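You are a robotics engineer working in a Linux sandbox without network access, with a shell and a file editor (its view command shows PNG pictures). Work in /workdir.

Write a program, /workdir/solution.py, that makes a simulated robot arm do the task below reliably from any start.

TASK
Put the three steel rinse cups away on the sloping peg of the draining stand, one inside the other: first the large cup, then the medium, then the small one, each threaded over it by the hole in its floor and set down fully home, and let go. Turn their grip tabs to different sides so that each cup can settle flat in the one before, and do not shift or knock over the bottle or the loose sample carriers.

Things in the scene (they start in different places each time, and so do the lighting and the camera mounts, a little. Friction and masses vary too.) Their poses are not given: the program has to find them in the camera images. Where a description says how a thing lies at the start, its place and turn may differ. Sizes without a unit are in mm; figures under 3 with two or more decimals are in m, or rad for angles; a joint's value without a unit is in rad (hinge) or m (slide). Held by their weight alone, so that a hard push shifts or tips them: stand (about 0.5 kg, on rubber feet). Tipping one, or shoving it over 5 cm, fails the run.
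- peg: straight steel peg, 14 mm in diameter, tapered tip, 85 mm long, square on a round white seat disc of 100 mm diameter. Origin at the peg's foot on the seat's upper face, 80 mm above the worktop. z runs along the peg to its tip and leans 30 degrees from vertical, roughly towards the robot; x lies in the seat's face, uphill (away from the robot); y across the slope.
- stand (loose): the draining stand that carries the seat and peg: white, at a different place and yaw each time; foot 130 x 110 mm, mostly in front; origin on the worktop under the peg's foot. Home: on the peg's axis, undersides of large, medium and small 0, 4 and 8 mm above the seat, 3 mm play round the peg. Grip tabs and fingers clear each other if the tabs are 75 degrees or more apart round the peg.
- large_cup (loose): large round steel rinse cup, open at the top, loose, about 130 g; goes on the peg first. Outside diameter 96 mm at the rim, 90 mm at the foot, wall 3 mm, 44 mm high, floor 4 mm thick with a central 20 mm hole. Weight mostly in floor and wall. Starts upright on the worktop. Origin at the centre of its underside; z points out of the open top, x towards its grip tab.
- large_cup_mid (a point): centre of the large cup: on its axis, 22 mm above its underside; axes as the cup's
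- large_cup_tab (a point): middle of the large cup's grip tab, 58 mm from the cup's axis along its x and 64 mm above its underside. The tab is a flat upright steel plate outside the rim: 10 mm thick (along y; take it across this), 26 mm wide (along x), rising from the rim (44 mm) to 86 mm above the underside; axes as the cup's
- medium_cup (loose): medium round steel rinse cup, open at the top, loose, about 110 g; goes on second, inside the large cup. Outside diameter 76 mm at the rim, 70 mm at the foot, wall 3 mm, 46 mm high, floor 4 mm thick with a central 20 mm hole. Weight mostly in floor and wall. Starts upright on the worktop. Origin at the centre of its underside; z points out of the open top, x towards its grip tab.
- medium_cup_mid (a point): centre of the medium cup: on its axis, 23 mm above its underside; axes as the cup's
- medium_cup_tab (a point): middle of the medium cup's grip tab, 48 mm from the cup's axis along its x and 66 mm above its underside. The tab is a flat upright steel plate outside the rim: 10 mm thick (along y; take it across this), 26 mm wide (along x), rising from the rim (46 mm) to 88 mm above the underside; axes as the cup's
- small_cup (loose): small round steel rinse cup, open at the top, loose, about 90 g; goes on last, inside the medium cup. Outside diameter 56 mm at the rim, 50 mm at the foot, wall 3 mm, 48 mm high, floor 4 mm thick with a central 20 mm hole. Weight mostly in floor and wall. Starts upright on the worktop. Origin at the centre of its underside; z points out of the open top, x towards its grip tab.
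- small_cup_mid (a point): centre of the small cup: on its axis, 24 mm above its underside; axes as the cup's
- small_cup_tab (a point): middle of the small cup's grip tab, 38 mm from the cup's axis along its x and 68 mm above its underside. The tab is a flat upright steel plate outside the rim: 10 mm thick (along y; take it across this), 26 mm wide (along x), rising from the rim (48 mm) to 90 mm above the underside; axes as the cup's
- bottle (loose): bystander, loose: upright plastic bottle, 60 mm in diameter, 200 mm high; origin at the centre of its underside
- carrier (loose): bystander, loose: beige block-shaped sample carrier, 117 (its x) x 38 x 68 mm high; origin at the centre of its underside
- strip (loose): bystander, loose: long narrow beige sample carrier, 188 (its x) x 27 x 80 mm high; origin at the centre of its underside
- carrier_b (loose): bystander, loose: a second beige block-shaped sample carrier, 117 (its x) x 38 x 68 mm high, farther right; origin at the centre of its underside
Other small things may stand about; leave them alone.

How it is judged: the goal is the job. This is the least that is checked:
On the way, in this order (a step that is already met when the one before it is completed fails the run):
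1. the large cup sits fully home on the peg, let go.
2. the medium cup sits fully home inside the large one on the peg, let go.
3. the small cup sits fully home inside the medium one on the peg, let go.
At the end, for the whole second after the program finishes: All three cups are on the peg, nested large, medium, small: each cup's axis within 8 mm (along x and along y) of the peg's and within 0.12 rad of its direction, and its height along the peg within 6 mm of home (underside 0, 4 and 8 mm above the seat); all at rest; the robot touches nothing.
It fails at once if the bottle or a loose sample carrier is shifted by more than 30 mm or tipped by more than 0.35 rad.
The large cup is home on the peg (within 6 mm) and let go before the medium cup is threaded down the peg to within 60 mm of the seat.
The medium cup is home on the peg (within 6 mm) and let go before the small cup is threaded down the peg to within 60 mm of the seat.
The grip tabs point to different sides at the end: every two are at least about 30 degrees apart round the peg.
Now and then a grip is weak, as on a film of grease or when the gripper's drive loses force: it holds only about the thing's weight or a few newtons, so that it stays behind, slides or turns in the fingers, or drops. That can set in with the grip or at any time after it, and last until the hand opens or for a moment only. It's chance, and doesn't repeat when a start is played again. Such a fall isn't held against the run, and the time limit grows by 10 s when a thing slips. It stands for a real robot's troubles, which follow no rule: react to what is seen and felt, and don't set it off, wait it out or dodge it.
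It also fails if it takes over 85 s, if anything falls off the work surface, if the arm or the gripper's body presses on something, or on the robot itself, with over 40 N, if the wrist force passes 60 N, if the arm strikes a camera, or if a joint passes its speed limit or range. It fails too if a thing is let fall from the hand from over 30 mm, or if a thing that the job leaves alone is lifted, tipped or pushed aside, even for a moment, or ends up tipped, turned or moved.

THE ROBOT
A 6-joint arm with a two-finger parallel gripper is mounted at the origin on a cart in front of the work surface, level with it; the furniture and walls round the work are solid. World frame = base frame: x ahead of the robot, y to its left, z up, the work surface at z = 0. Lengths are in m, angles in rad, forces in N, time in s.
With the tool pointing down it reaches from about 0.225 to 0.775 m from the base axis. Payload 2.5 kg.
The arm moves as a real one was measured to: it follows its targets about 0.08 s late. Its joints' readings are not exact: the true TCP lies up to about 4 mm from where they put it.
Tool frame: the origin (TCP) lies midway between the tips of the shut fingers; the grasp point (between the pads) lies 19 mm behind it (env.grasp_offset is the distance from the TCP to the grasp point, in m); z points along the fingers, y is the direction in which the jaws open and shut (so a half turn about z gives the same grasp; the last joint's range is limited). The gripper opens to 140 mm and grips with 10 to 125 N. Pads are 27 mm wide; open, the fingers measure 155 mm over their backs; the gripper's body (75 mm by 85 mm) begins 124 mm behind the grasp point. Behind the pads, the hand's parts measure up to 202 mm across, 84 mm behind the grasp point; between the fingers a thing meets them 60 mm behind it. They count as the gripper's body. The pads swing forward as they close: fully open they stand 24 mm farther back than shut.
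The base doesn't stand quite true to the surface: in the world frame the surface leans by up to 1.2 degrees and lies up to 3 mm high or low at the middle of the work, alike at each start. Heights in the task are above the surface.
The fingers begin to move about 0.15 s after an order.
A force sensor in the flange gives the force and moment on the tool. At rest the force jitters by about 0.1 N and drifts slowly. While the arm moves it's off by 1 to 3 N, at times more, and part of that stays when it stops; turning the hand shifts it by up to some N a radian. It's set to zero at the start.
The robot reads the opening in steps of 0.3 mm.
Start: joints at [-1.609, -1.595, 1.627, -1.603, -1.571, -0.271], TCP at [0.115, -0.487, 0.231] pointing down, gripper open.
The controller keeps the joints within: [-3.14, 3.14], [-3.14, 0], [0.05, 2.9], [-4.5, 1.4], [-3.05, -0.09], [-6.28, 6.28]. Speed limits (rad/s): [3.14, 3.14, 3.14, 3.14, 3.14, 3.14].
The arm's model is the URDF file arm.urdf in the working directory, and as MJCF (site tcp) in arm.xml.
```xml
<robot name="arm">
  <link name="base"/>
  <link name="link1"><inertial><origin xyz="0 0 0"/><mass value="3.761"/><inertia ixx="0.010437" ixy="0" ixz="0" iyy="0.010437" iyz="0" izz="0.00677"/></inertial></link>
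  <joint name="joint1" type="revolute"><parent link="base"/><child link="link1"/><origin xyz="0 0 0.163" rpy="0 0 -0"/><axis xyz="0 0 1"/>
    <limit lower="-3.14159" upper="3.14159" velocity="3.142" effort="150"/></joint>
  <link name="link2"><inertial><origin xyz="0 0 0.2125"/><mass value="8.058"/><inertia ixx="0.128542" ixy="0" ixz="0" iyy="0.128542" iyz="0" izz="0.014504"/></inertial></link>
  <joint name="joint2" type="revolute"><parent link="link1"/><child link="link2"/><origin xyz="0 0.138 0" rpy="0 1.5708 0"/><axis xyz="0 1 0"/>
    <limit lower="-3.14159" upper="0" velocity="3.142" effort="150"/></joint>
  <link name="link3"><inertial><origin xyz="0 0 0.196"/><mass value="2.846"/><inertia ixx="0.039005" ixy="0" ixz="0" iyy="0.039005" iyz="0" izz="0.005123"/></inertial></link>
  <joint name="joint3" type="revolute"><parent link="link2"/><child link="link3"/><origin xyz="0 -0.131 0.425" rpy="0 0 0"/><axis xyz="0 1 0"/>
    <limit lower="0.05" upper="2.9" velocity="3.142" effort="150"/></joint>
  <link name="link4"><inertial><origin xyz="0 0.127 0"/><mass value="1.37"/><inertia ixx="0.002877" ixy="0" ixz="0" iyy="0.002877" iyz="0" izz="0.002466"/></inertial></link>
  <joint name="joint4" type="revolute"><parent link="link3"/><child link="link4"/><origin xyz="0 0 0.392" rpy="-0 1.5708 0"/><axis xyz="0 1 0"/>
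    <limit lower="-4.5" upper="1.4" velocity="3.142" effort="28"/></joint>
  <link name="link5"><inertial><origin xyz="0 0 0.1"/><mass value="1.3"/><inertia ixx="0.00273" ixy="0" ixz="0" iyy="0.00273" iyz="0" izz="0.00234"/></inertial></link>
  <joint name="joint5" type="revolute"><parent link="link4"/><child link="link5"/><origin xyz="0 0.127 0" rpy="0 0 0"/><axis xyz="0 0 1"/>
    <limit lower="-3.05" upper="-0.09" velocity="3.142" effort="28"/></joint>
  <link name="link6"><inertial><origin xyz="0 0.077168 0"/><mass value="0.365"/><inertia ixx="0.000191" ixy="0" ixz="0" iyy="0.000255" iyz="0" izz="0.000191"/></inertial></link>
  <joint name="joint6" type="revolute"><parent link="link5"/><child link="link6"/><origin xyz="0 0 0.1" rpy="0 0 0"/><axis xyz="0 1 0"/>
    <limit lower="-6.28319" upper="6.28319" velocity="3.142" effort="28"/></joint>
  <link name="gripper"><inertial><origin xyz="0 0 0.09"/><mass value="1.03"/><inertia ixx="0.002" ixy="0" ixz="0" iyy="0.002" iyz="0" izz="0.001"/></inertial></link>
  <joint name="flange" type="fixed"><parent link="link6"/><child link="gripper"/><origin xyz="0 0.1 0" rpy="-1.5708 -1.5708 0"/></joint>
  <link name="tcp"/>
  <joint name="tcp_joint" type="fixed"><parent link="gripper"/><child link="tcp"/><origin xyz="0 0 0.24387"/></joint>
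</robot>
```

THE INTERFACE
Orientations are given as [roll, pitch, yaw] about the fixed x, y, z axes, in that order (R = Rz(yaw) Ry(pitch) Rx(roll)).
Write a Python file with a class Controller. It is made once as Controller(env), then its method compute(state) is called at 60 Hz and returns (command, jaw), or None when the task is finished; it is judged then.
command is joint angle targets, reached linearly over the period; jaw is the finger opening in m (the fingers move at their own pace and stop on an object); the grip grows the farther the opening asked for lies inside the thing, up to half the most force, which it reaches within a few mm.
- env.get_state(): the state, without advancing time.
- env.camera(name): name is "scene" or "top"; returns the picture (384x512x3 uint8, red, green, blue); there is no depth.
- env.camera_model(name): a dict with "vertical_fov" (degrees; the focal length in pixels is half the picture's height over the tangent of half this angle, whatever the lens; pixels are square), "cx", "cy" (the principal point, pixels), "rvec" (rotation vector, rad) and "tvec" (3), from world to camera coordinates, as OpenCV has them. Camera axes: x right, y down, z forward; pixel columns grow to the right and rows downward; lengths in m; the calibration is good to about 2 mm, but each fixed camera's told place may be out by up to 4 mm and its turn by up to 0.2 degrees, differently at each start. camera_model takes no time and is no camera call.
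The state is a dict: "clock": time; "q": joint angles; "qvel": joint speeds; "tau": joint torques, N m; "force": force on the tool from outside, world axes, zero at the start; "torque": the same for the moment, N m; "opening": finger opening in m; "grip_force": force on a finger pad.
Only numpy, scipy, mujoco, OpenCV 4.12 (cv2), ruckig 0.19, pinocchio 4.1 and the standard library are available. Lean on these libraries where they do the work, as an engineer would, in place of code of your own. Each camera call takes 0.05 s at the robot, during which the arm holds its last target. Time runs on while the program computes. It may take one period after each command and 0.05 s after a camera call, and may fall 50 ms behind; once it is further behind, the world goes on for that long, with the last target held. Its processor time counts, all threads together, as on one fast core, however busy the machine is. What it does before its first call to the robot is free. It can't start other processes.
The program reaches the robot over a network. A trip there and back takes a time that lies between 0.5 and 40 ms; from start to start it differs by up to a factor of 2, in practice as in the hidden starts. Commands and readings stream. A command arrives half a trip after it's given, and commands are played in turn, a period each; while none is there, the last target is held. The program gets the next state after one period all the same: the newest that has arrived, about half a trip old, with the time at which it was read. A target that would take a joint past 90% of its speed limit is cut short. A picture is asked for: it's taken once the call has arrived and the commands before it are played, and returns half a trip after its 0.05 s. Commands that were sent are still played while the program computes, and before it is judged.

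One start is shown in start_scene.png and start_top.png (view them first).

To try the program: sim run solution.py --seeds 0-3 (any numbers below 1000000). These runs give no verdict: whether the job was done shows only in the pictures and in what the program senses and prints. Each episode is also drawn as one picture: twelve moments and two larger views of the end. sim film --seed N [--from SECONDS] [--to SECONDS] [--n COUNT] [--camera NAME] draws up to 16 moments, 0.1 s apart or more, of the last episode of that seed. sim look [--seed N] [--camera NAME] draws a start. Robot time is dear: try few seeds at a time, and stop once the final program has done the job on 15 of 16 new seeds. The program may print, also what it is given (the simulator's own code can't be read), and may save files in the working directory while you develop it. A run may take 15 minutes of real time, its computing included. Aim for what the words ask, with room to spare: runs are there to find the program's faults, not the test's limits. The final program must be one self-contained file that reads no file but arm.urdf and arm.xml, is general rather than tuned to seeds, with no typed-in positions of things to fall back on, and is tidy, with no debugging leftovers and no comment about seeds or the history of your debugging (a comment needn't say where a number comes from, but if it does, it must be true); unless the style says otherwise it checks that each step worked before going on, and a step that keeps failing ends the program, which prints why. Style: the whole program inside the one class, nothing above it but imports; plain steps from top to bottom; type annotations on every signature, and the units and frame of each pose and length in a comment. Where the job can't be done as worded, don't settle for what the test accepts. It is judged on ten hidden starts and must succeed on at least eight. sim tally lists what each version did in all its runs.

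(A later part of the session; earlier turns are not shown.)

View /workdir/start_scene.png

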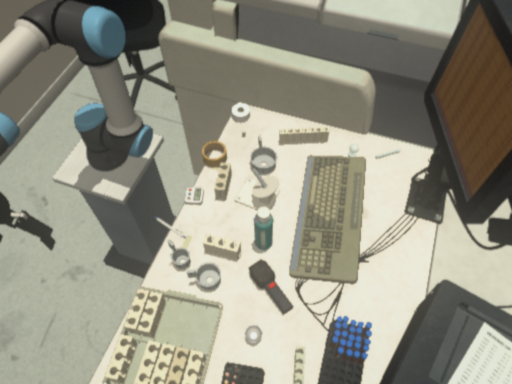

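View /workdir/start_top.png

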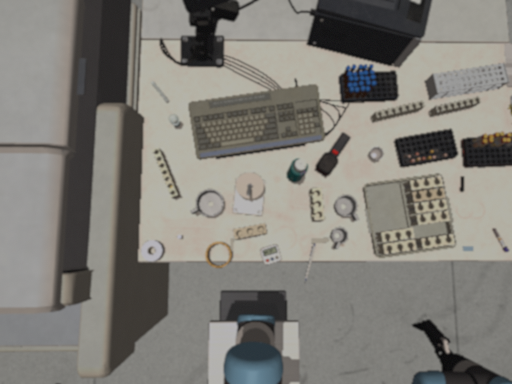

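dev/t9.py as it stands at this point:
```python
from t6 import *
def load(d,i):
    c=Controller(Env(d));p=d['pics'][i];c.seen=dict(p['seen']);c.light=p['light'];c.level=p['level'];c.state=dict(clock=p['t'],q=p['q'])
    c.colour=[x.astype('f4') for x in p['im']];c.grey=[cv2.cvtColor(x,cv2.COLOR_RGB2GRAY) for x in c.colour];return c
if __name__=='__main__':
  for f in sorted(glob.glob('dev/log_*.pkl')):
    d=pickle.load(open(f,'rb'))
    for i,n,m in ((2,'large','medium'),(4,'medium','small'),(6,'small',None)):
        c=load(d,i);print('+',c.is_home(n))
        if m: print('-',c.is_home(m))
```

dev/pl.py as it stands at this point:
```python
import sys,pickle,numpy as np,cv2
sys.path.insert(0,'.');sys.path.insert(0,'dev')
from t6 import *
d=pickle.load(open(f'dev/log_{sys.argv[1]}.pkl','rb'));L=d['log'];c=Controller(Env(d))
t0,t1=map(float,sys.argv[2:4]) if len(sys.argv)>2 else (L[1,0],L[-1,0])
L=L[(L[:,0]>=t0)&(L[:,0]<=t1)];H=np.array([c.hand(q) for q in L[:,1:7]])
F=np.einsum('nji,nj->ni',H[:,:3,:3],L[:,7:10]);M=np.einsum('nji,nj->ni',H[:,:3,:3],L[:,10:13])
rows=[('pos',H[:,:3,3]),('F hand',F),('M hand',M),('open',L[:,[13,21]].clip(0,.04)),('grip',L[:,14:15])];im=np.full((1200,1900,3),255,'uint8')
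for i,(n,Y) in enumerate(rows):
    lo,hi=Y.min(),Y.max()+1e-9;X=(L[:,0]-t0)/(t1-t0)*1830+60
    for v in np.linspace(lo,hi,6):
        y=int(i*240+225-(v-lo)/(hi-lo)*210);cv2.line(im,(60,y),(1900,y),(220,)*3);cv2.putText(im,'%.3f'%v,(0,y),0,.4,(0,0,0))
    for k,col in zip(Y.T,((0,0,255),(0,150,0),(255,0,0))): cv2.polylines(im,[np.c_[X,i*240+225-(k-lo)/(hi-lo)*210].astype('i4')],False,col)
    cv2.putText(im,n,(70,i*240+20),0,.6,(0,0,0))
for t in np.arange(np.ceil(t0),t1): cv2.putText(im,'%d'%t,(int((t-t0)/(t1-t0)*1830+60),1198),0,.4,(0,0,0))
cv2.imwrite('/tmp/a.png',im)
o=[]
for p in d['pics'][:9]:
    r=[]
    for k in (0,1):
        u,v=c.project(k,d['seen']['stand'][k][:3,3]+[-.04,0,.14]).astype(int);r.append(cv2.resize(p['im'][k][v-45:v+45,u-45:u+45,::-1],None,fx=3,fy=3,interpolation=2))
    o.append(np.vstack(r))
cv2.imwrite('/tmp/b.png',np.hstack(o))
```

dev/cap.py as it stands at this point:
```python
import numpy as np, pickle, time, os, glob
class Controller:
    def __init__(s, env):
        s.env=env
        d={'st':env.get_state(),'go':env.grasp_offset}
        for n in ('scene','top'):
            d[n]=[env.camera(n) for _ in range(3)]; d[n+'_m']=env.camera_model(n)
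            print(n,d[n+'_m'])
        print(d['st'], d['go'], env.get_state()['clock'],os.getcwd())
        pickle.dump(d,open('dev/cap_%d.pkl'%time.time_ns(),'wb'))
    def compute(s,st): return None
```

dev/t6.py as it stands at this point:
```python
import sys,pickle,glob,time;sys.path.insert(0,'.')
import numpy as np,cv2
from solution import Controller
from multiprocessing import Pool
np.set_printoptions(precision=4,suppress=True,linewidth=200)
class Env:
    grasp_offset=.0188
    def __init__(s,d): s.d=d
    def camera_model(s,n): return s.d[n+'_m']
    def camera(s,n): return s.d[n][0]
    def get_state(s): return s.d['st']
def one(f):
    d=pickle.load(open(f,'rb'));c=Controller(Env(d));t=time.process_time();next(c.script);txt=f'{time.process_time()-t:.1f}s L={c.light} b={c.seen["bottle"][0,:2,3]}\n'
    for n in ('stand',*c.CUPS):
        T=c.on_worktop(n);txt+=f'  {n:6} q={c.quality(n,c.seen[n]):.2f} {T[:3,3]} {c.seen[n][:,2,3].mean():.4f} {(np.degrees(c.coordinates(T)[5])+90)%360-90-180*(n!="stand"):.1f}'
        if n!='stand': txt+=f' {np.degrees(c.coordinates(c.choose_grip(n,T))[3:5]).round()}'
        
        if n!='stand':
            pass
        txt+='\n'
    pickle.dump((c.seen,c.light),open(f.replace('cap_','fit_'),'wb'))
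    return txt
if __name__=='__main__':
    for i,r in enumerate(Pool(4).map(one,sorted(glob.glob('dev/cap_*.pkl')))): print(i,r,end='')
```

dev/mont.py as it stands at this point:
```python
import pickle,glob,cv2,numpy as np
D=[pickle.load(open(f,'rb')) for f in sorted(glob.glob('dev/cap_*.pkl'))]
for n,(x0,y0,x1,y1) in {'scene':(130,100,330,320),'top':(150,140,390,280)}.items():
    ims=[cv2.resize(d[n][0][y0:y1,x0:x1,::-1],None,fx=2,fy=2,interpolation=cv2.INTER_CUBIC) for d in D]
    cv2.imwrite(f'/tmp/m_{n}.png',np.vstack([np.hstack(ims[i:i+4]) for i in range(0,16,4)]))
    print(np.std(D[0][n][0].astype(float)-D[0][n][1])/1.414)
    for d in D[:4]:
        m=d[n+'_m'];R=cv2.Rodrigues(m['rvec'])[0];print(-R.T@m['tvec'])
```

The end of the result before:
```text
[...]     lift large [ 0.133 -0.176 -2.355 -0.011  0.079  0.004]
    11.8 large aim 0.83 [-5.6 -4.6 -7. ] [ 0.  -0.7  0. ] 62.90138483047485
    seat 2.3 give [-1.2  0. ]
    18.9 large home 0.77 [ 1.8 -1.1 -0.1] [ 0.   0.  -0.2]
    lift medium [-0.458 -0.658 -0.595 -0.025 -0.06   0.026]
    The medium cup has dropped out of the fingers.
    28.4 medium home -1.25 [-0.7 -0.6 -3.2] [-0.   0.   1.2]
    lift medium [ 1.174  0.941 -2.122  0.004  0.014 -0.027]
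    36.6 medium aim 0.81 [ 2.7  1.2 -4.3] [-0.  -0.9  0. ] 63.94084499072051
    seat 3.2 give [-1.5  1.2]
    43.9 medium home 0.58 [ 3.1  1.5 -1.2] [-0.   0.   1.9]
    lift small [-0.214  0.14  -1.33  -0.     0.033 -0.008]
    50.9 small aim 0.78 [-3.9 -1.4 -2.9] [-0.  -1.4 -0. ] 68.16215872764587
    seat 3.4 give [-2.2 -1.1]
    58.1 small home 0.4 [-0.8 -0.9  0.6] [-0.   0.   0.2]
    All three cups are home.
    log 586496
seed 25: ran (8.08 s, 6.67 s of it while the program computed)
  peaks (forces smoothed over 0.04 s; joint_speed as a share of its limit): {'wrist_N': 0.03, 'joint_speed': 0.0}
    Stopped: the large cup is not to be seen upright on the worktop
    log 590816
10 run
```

```bash
cd /workdir; cat > dev/t13.py <<'E'
from t9 import *
o=[]
for tag in sys.argv[1:]:
    d=pickle.load(open(f'dev/log_{tag}.pkl','rb'));c=load(d,0);c.take_pictures=lambda:None
    rf=c.refine
    def r(n,p,*a,**k):
        P,q=rf(n,p,*a,**k);print(' ',n,p[0,:2,3],P[0,:3,3],round(q,2),c.light);return P,q
    c.refine=r
    try: next(c.script)
    except RuntimeError as e: print(e)
    print(c.seen['bottle'][0,:2,3]);row=[]
    for k in (0,1):
        T=c.seen['stand'][k];w=c.window(k,'stand',T);A=c.render(k,'stand',T,c.light,w,3);m=c.region(A);gn=c.fit_shading(A[m],c.grey[k][w][m])[0]
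        row+=[cv2.cvtColor(cv2.resize(np.hstack([c.grey[k][w],128+3*(c.grey[k][w]-A[...,3:]@gn)*m]).clip(0,255).astype('uint8'),(450,225),interpolation=0),8)]
    o.append(np.hstack([cv2.resize(d['pics'][0]['im'][0][130:280,140:390,::-1],None,fx=3,fy=3),cv2.resize(d['pics'][0]['im'][1][95:320,120:345,::-1],None,fx=2,fy=2),np.vstack(row)]))
cv2.imwrite('/tmp/a.png',np.vstack(o))
E
python dev/t13.py 590816 599198 603614; python dev/pl.py 602087 9 15; cp /tmp/a.png /tmp/c.png; python dev/t13.py 590816 599198 603614 >/dev/null
```

View /tmp/a.png

View /tmp/c.png

```text
  stand [ 0.417 -0.252] [ 0.4129 -0.2524 -0.0022] 0.19 [0. 0.]
  stand [ 0.4129 -0.2524] [ 0.4062 -0.2539 -0.0061] 0.36 [ 1.1219 -0.011 ]
  stand [0.45 0.24] [0.4502 0.2365 0.0057] 0.16 [0. 0.]
  stand [0.4502 0.2365] [0.452  0.2338 0.0092] 0.33 [1.1082 0.5281]
  stand [0.411 0.309] [ 0.4035  0.3073 -0.0017] 0.24 [0. 0.]
  stand [0.4035 0.3073] [0.4017 0.3038 0.003 ] 0.31 [ 1.0643 -0.5045]
  stand [ 0.729 -0.117] [ 0.7275 -0.1184 -0.0038] 0.18 [0. 0.]
  stand [ 0.7275 -0.1184] [ 0.7227 -0.1228 -0.0074] 0.36 [0.1928 0.4366]
  stand [0.465 0.069] [ 0.4647  0.0714 -0.0052] 0.24 [0. 0.]
  stand [0.4647 0.0714] [ 0.4597  0.0699 -0.0125] 0.34 [0.6848 0.9774]
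  stand [ 0.7227 -0.1228] [ 0.7214 -0.1246 -0.0068] 0.38 [0.2089 0.4623]
  large [ 0.522 -0.222] [ 0.5184 -0.2229 -0.0057] 0.42 [0.2089 0.4623]
  large [ 0.5184 -0.2229] [ 0.5171 -0.223  -0.0075] 0.49 [0.2089 0.4623]
  large [0.381 0.12 ] [ 0.3766  0.1197 -0.0031] 0.44 [0.2089 0.4623]
  large [0.3766 0.1197] [ 0.3737  0.1187 -0.0019] 0.41 [0.2089 0.4623]
  large [ 0.6   -0.444] [ 0.5988 -0.4441  0.0031] 0.36 [0.2089 0.4623]
  large [ 0.5988 -0.4441] [ 0.5961 -0.4457  0.0028] 0.33 [0.2089 0.4623]
  large [ 0.621 -0.21 ] [ 0.6186 -0.2149  0.0013] 0.31 [0.2089 0.4623]
  large [ 0.6186 -0.2149] [ 0.6173 -0.2176 -0.    ] 0.33 [0.2089 0.4623]
the large cup is not to be seen upright on the worktop
[ 0.711 -0.075]
  stand [0.66  0.096] [0.657  0.0927 0.0033] 0.39 [0. 0.]
  stand [0.657  0.0927] [0.6581 0.0934 0.0009] 0.73 [-0.3454 -0.7783]
  stand [0.6581 0.0934] [0.6581 0.0933 0.0014] 0.77 [-0.3402 -0.8227]
  large [ 0.549 -0.153] [ 0.5503 -0.1543  0.0021] 0.72 [-0.3402 -0.8227]
  large [ 0.5503 -0.1543] [ 0.5505 -0.1551  0.004 ] 0.85 [-0.3402 -0.8227]
  medium [ 0.594 -0.348] [ 0.5936 -0.3488  0.0037] 0.78 [-0.3402 -0.8227]
  medium [ 0.5936 -0.3488] [ 0.5938 -0.3496  0.0055] 0.85 [-0.3402 -0.8227]
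  small [ 0.699 -0.267] [ 0.7017 -0.2683 -0.0003] 0.26 [-0.3402 -0.8227]
  small [ 0.7017 -0.2683] [ 0.7035 -0.2682 -0.0028] 0.32 [-0.3402 -0.8227]
  small [0.612 0.297] [ 0.6104  0.296  -0.0024] 0.55 [-0.3402 -0.8227]
  small [0.6104 0.296 ] [ 0.6093  0.2942 -0.0002] 0.62 [-0.3402 -0.8227]
  small [0.711 0.165] [ 0.7073  0.1641 -0.0055] -0.01 [-0.3402 -0.8227]
  small [0.7073 0.1641] [ 0.7127  0.1756 -0.0214] 0.32 [-0.3402 -0.8227]
  small [ 0.489 -0.03 ] [ 0.4853 -0.0326  0.0041] 0.52 [-0.3402 -0.8227]
  small [ 0.4853 -0.0326] [ 0.4839 -0.0348  0.0098] 0.51 [-0.3402 -0.8227]
[ 0.663 -0.174]
  stand [ 0.678 -0.003] [ 0.6762 -0.0047  0.0043] 0.57 [0. 0.]
  stand [ 0.6762 -0.0047] [ 0.6814 -0.0037  0.0116] 0.82 [0.2568 0.0164]
  stand [ 0.6814 -0.0037] [ 0.6819 -0.0031  0.0114] 0.83 [0.2586 0.0155]
  large [0.588 0.177] [0.5898 0.1736 0.0098] 0.71 [0.2586 0.0155]
  large [0.5898 0.1736] [0.5912 0.1732 0.0121] 0.85 [0.2586 0.0155]
  medium [ 0.468 -0.126] [ 0.4689 -0.1281  0.0084] 0.63 [0.2586 0.0155]
  medium [ 0.4689 -0.1281] [ 0.4706 -0.1279  0.0108] 0.77 [0.2586 0.0155]
  small [ 0.564 -0.237] [ 0.5646 -0.2372  0.0069] 0.53 [0.2586 0.0155]
  small [ 0.5646 -0.2372] [ 0.5668 -0.2365  0.0096] 0.78 [0.2586 0.0155]
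[ 0.615 -0.153]
```

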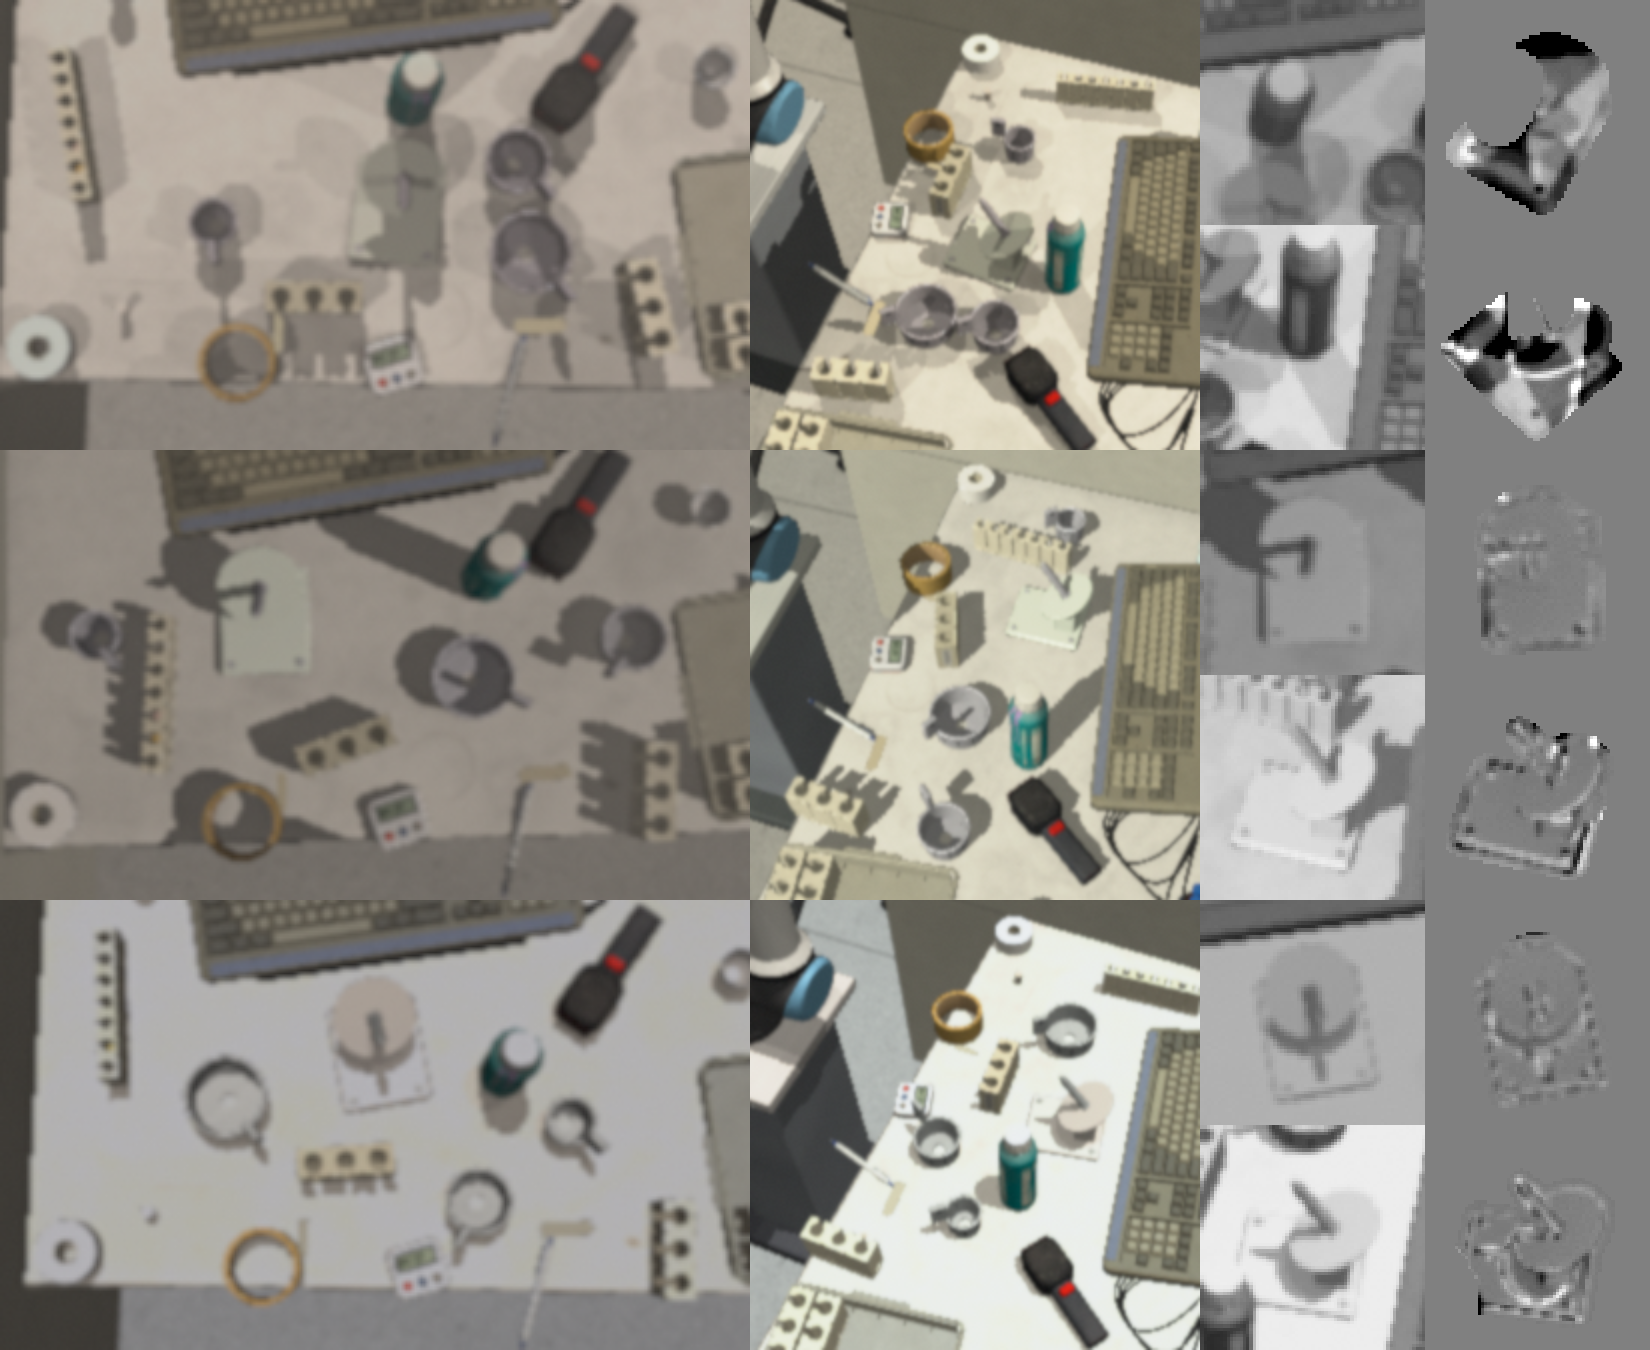

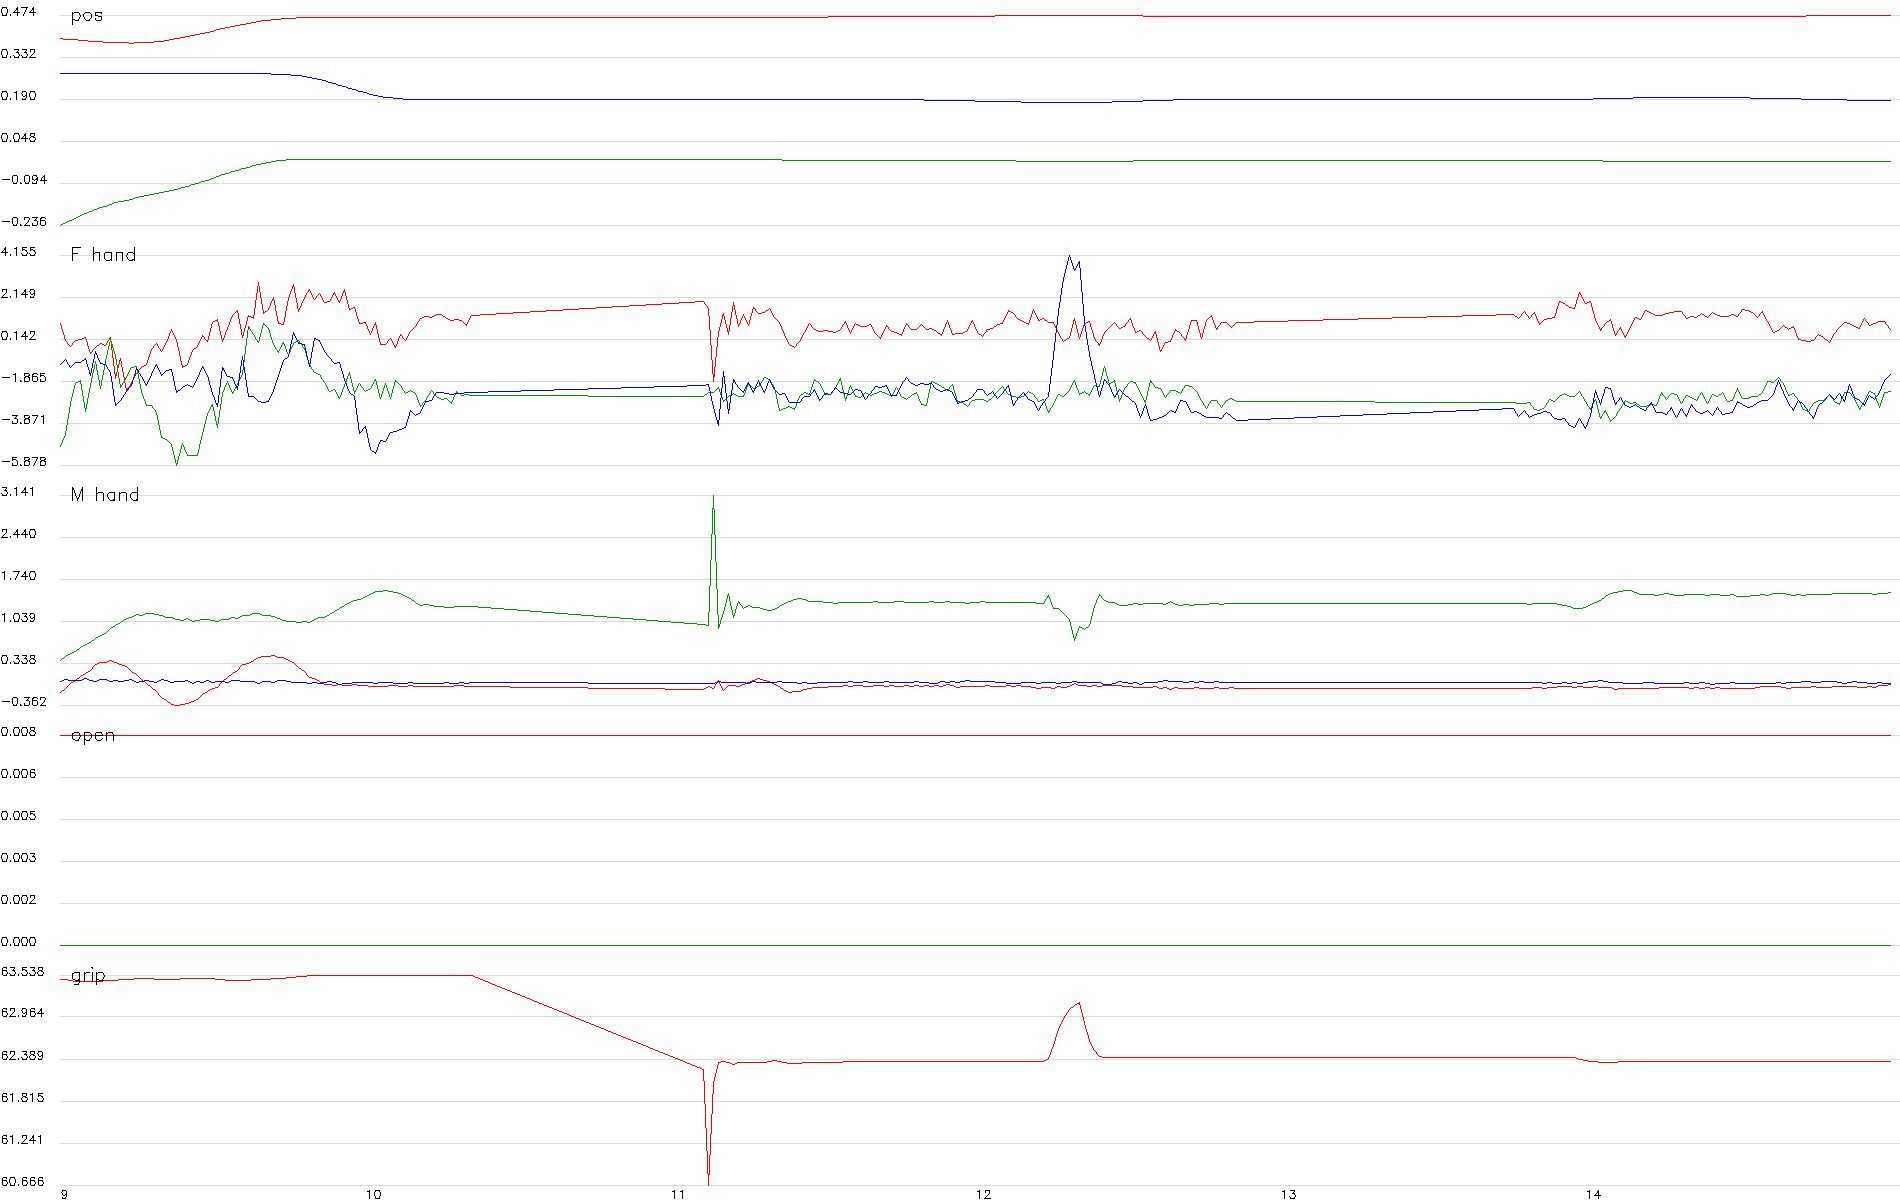

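```bash
cd /workdir; sed -i 's/range(3)/range(1)/; /print/d' dev/cap.py; sim run dev/cap.py --seeds 100-163 | tail -1; python - <<'E'
import pickle,glob
for t in ('590816','599198'):
    d=pickle.load(open(f'dev/log_{t}.pkl','rb'));p=d['pics'][0]
    st=pickle.load(open(sorted(glob.glob('dev/cap_*.pkl'))[0],'rb'))['st']
    pickle.dump(dict(st=st,top=[p['im'][0]],scene=[p['im'][1]],top_m=d['top_m'],scene_m=d['scene_m']),open(f'dev/cap_9{t}.pkl','wb'))
E
cat > dev/t14.py <<'E'
from t6 import *
def one(a):
    i,f=a;d=pickle.load(open(f,'rb'));c=Controller(Env(d));t=time.process_time();err=''
    try: next(c.script)
    except RuntimeError as e: err=str(e)
    t=time.process_time()-t
    im=cv2.resize(d['top'][0][130:280,140:390,::-1],None,fx=2,fy=2);im=(im*(230/np.percentile(im,95))).clip(0,255).astype('uint8');q=[];z=[]
    P=lambda p:((c.project(0,p[:3])-[140,130])*2+.5).round().astype(int)
    for n,col in zip(('stand',*c.CUPS),((0,255,255),(0,0,255),(0,255,0),(255,0,0))):
        if n in c.seen:
            T=c.seen[n][0];q.append(c.quality(n,c.seen[n]));z.append(T[2,3]*1000)
            a,b=(T@c.peg@[0,0,0,1],T@c.peg@[0,0,.2,1]) if n=='stand' else (T@[0,0,.065,1],T@[.07,0,.065,1])
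            cv2.line(im,P(a),P(b),col)
    cv2.putText(im,str(i),(5,20),0,.7,(0,0,255),2);pickle.dump((c.seen,c.light),open(f.replace('cap_','fit_'),'wb'))
    return i,t,np.round(q,2),np.ptp(z) if z else 0,np.round(c.light,2).ravel(),err,im
if __name__=='__main__':
    F=list(enumerate(sorted(glob.glob('dev/cap_*.pkl'))))
    if len(sys.argv)>1: F=[F[int(k)] for k in sys.argv[1:]]
    R=Pool(4).map(one,F,1);bad=[r for r in R if r[5] or r[2].min()<.66 or r[3]>7 or len(sys.argv)>1]
    print('time',np.mean([r[1] for r in R]),max(r[1] for r in R),'n',len(R),'errors',sum(bool(r[5]) for r in R))
    for r in bad: print(r[0],round(r[1],1),r[2],round(r[3],1),r[4],r[5])
    ims=[r[6] for r in bad][:20];ims+=[ims[0]*0]*(-len(ims)%4)
    cv2.imwrite('/tmp/a.png',np.vstack([np.hstack(ims[i:i+4]) for i in range(0,len(ims),4)]))
E
OMP_NUM_THREADS=1 python dev/t14.py
```

View /tmp/a.png

```text
64 run
time 4.934448635560976 11.423708948000002 n 82 errors 6
2 4.1 [0.86 0.86 0.62 0.84] 7.4 [0.03 0.2 ] 
23 11.4 [0.5  0.78 0.52 0.63] 21.6 [ 1.12 -0.64] 
27 10.0 [0.43] 0.0 [1.09 0.74] the large cup is not to be seen upright on the worktop
47 5.9 [0.61] 0.0 [ 1.11 -0.48] the large cup is not to be seen upright on the worktop
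48 5.5 [0.5] 0.0 [1.07 0.39] the large cup is not to be seen upright on the worktop
49 4.4 [0.63 0.79 0.78 0.83] 1.3 [-0.   -0.83] 
62 5.3 [0.87 0.87 0.88 0.57] 6.6 [ 0.5  -0.33] 
67 4.3 [0.56] 0.0 [ 1.31 -0.09] the large cup is not to be seen upright on the worktop
70 7.5 [0.36] 0.0 [0.47 1.08] the large cup is not to be seen upright on the worktop
72 7.4 [0.87 0.66 0.61 0.6 ] 8.9 [-0.22  1.23] 
78 6.3 [0.91 0.59 0.87 0.79] 4.1 [1.17 0.01] 
80 9.5 [0.38] 0.0 [0.21 0.46] the large cup is not to be seen upright on the worktop
81 5.9 [0.77 0.85 0.85 0.62] 5.8 [-0.34 -0.82]
```

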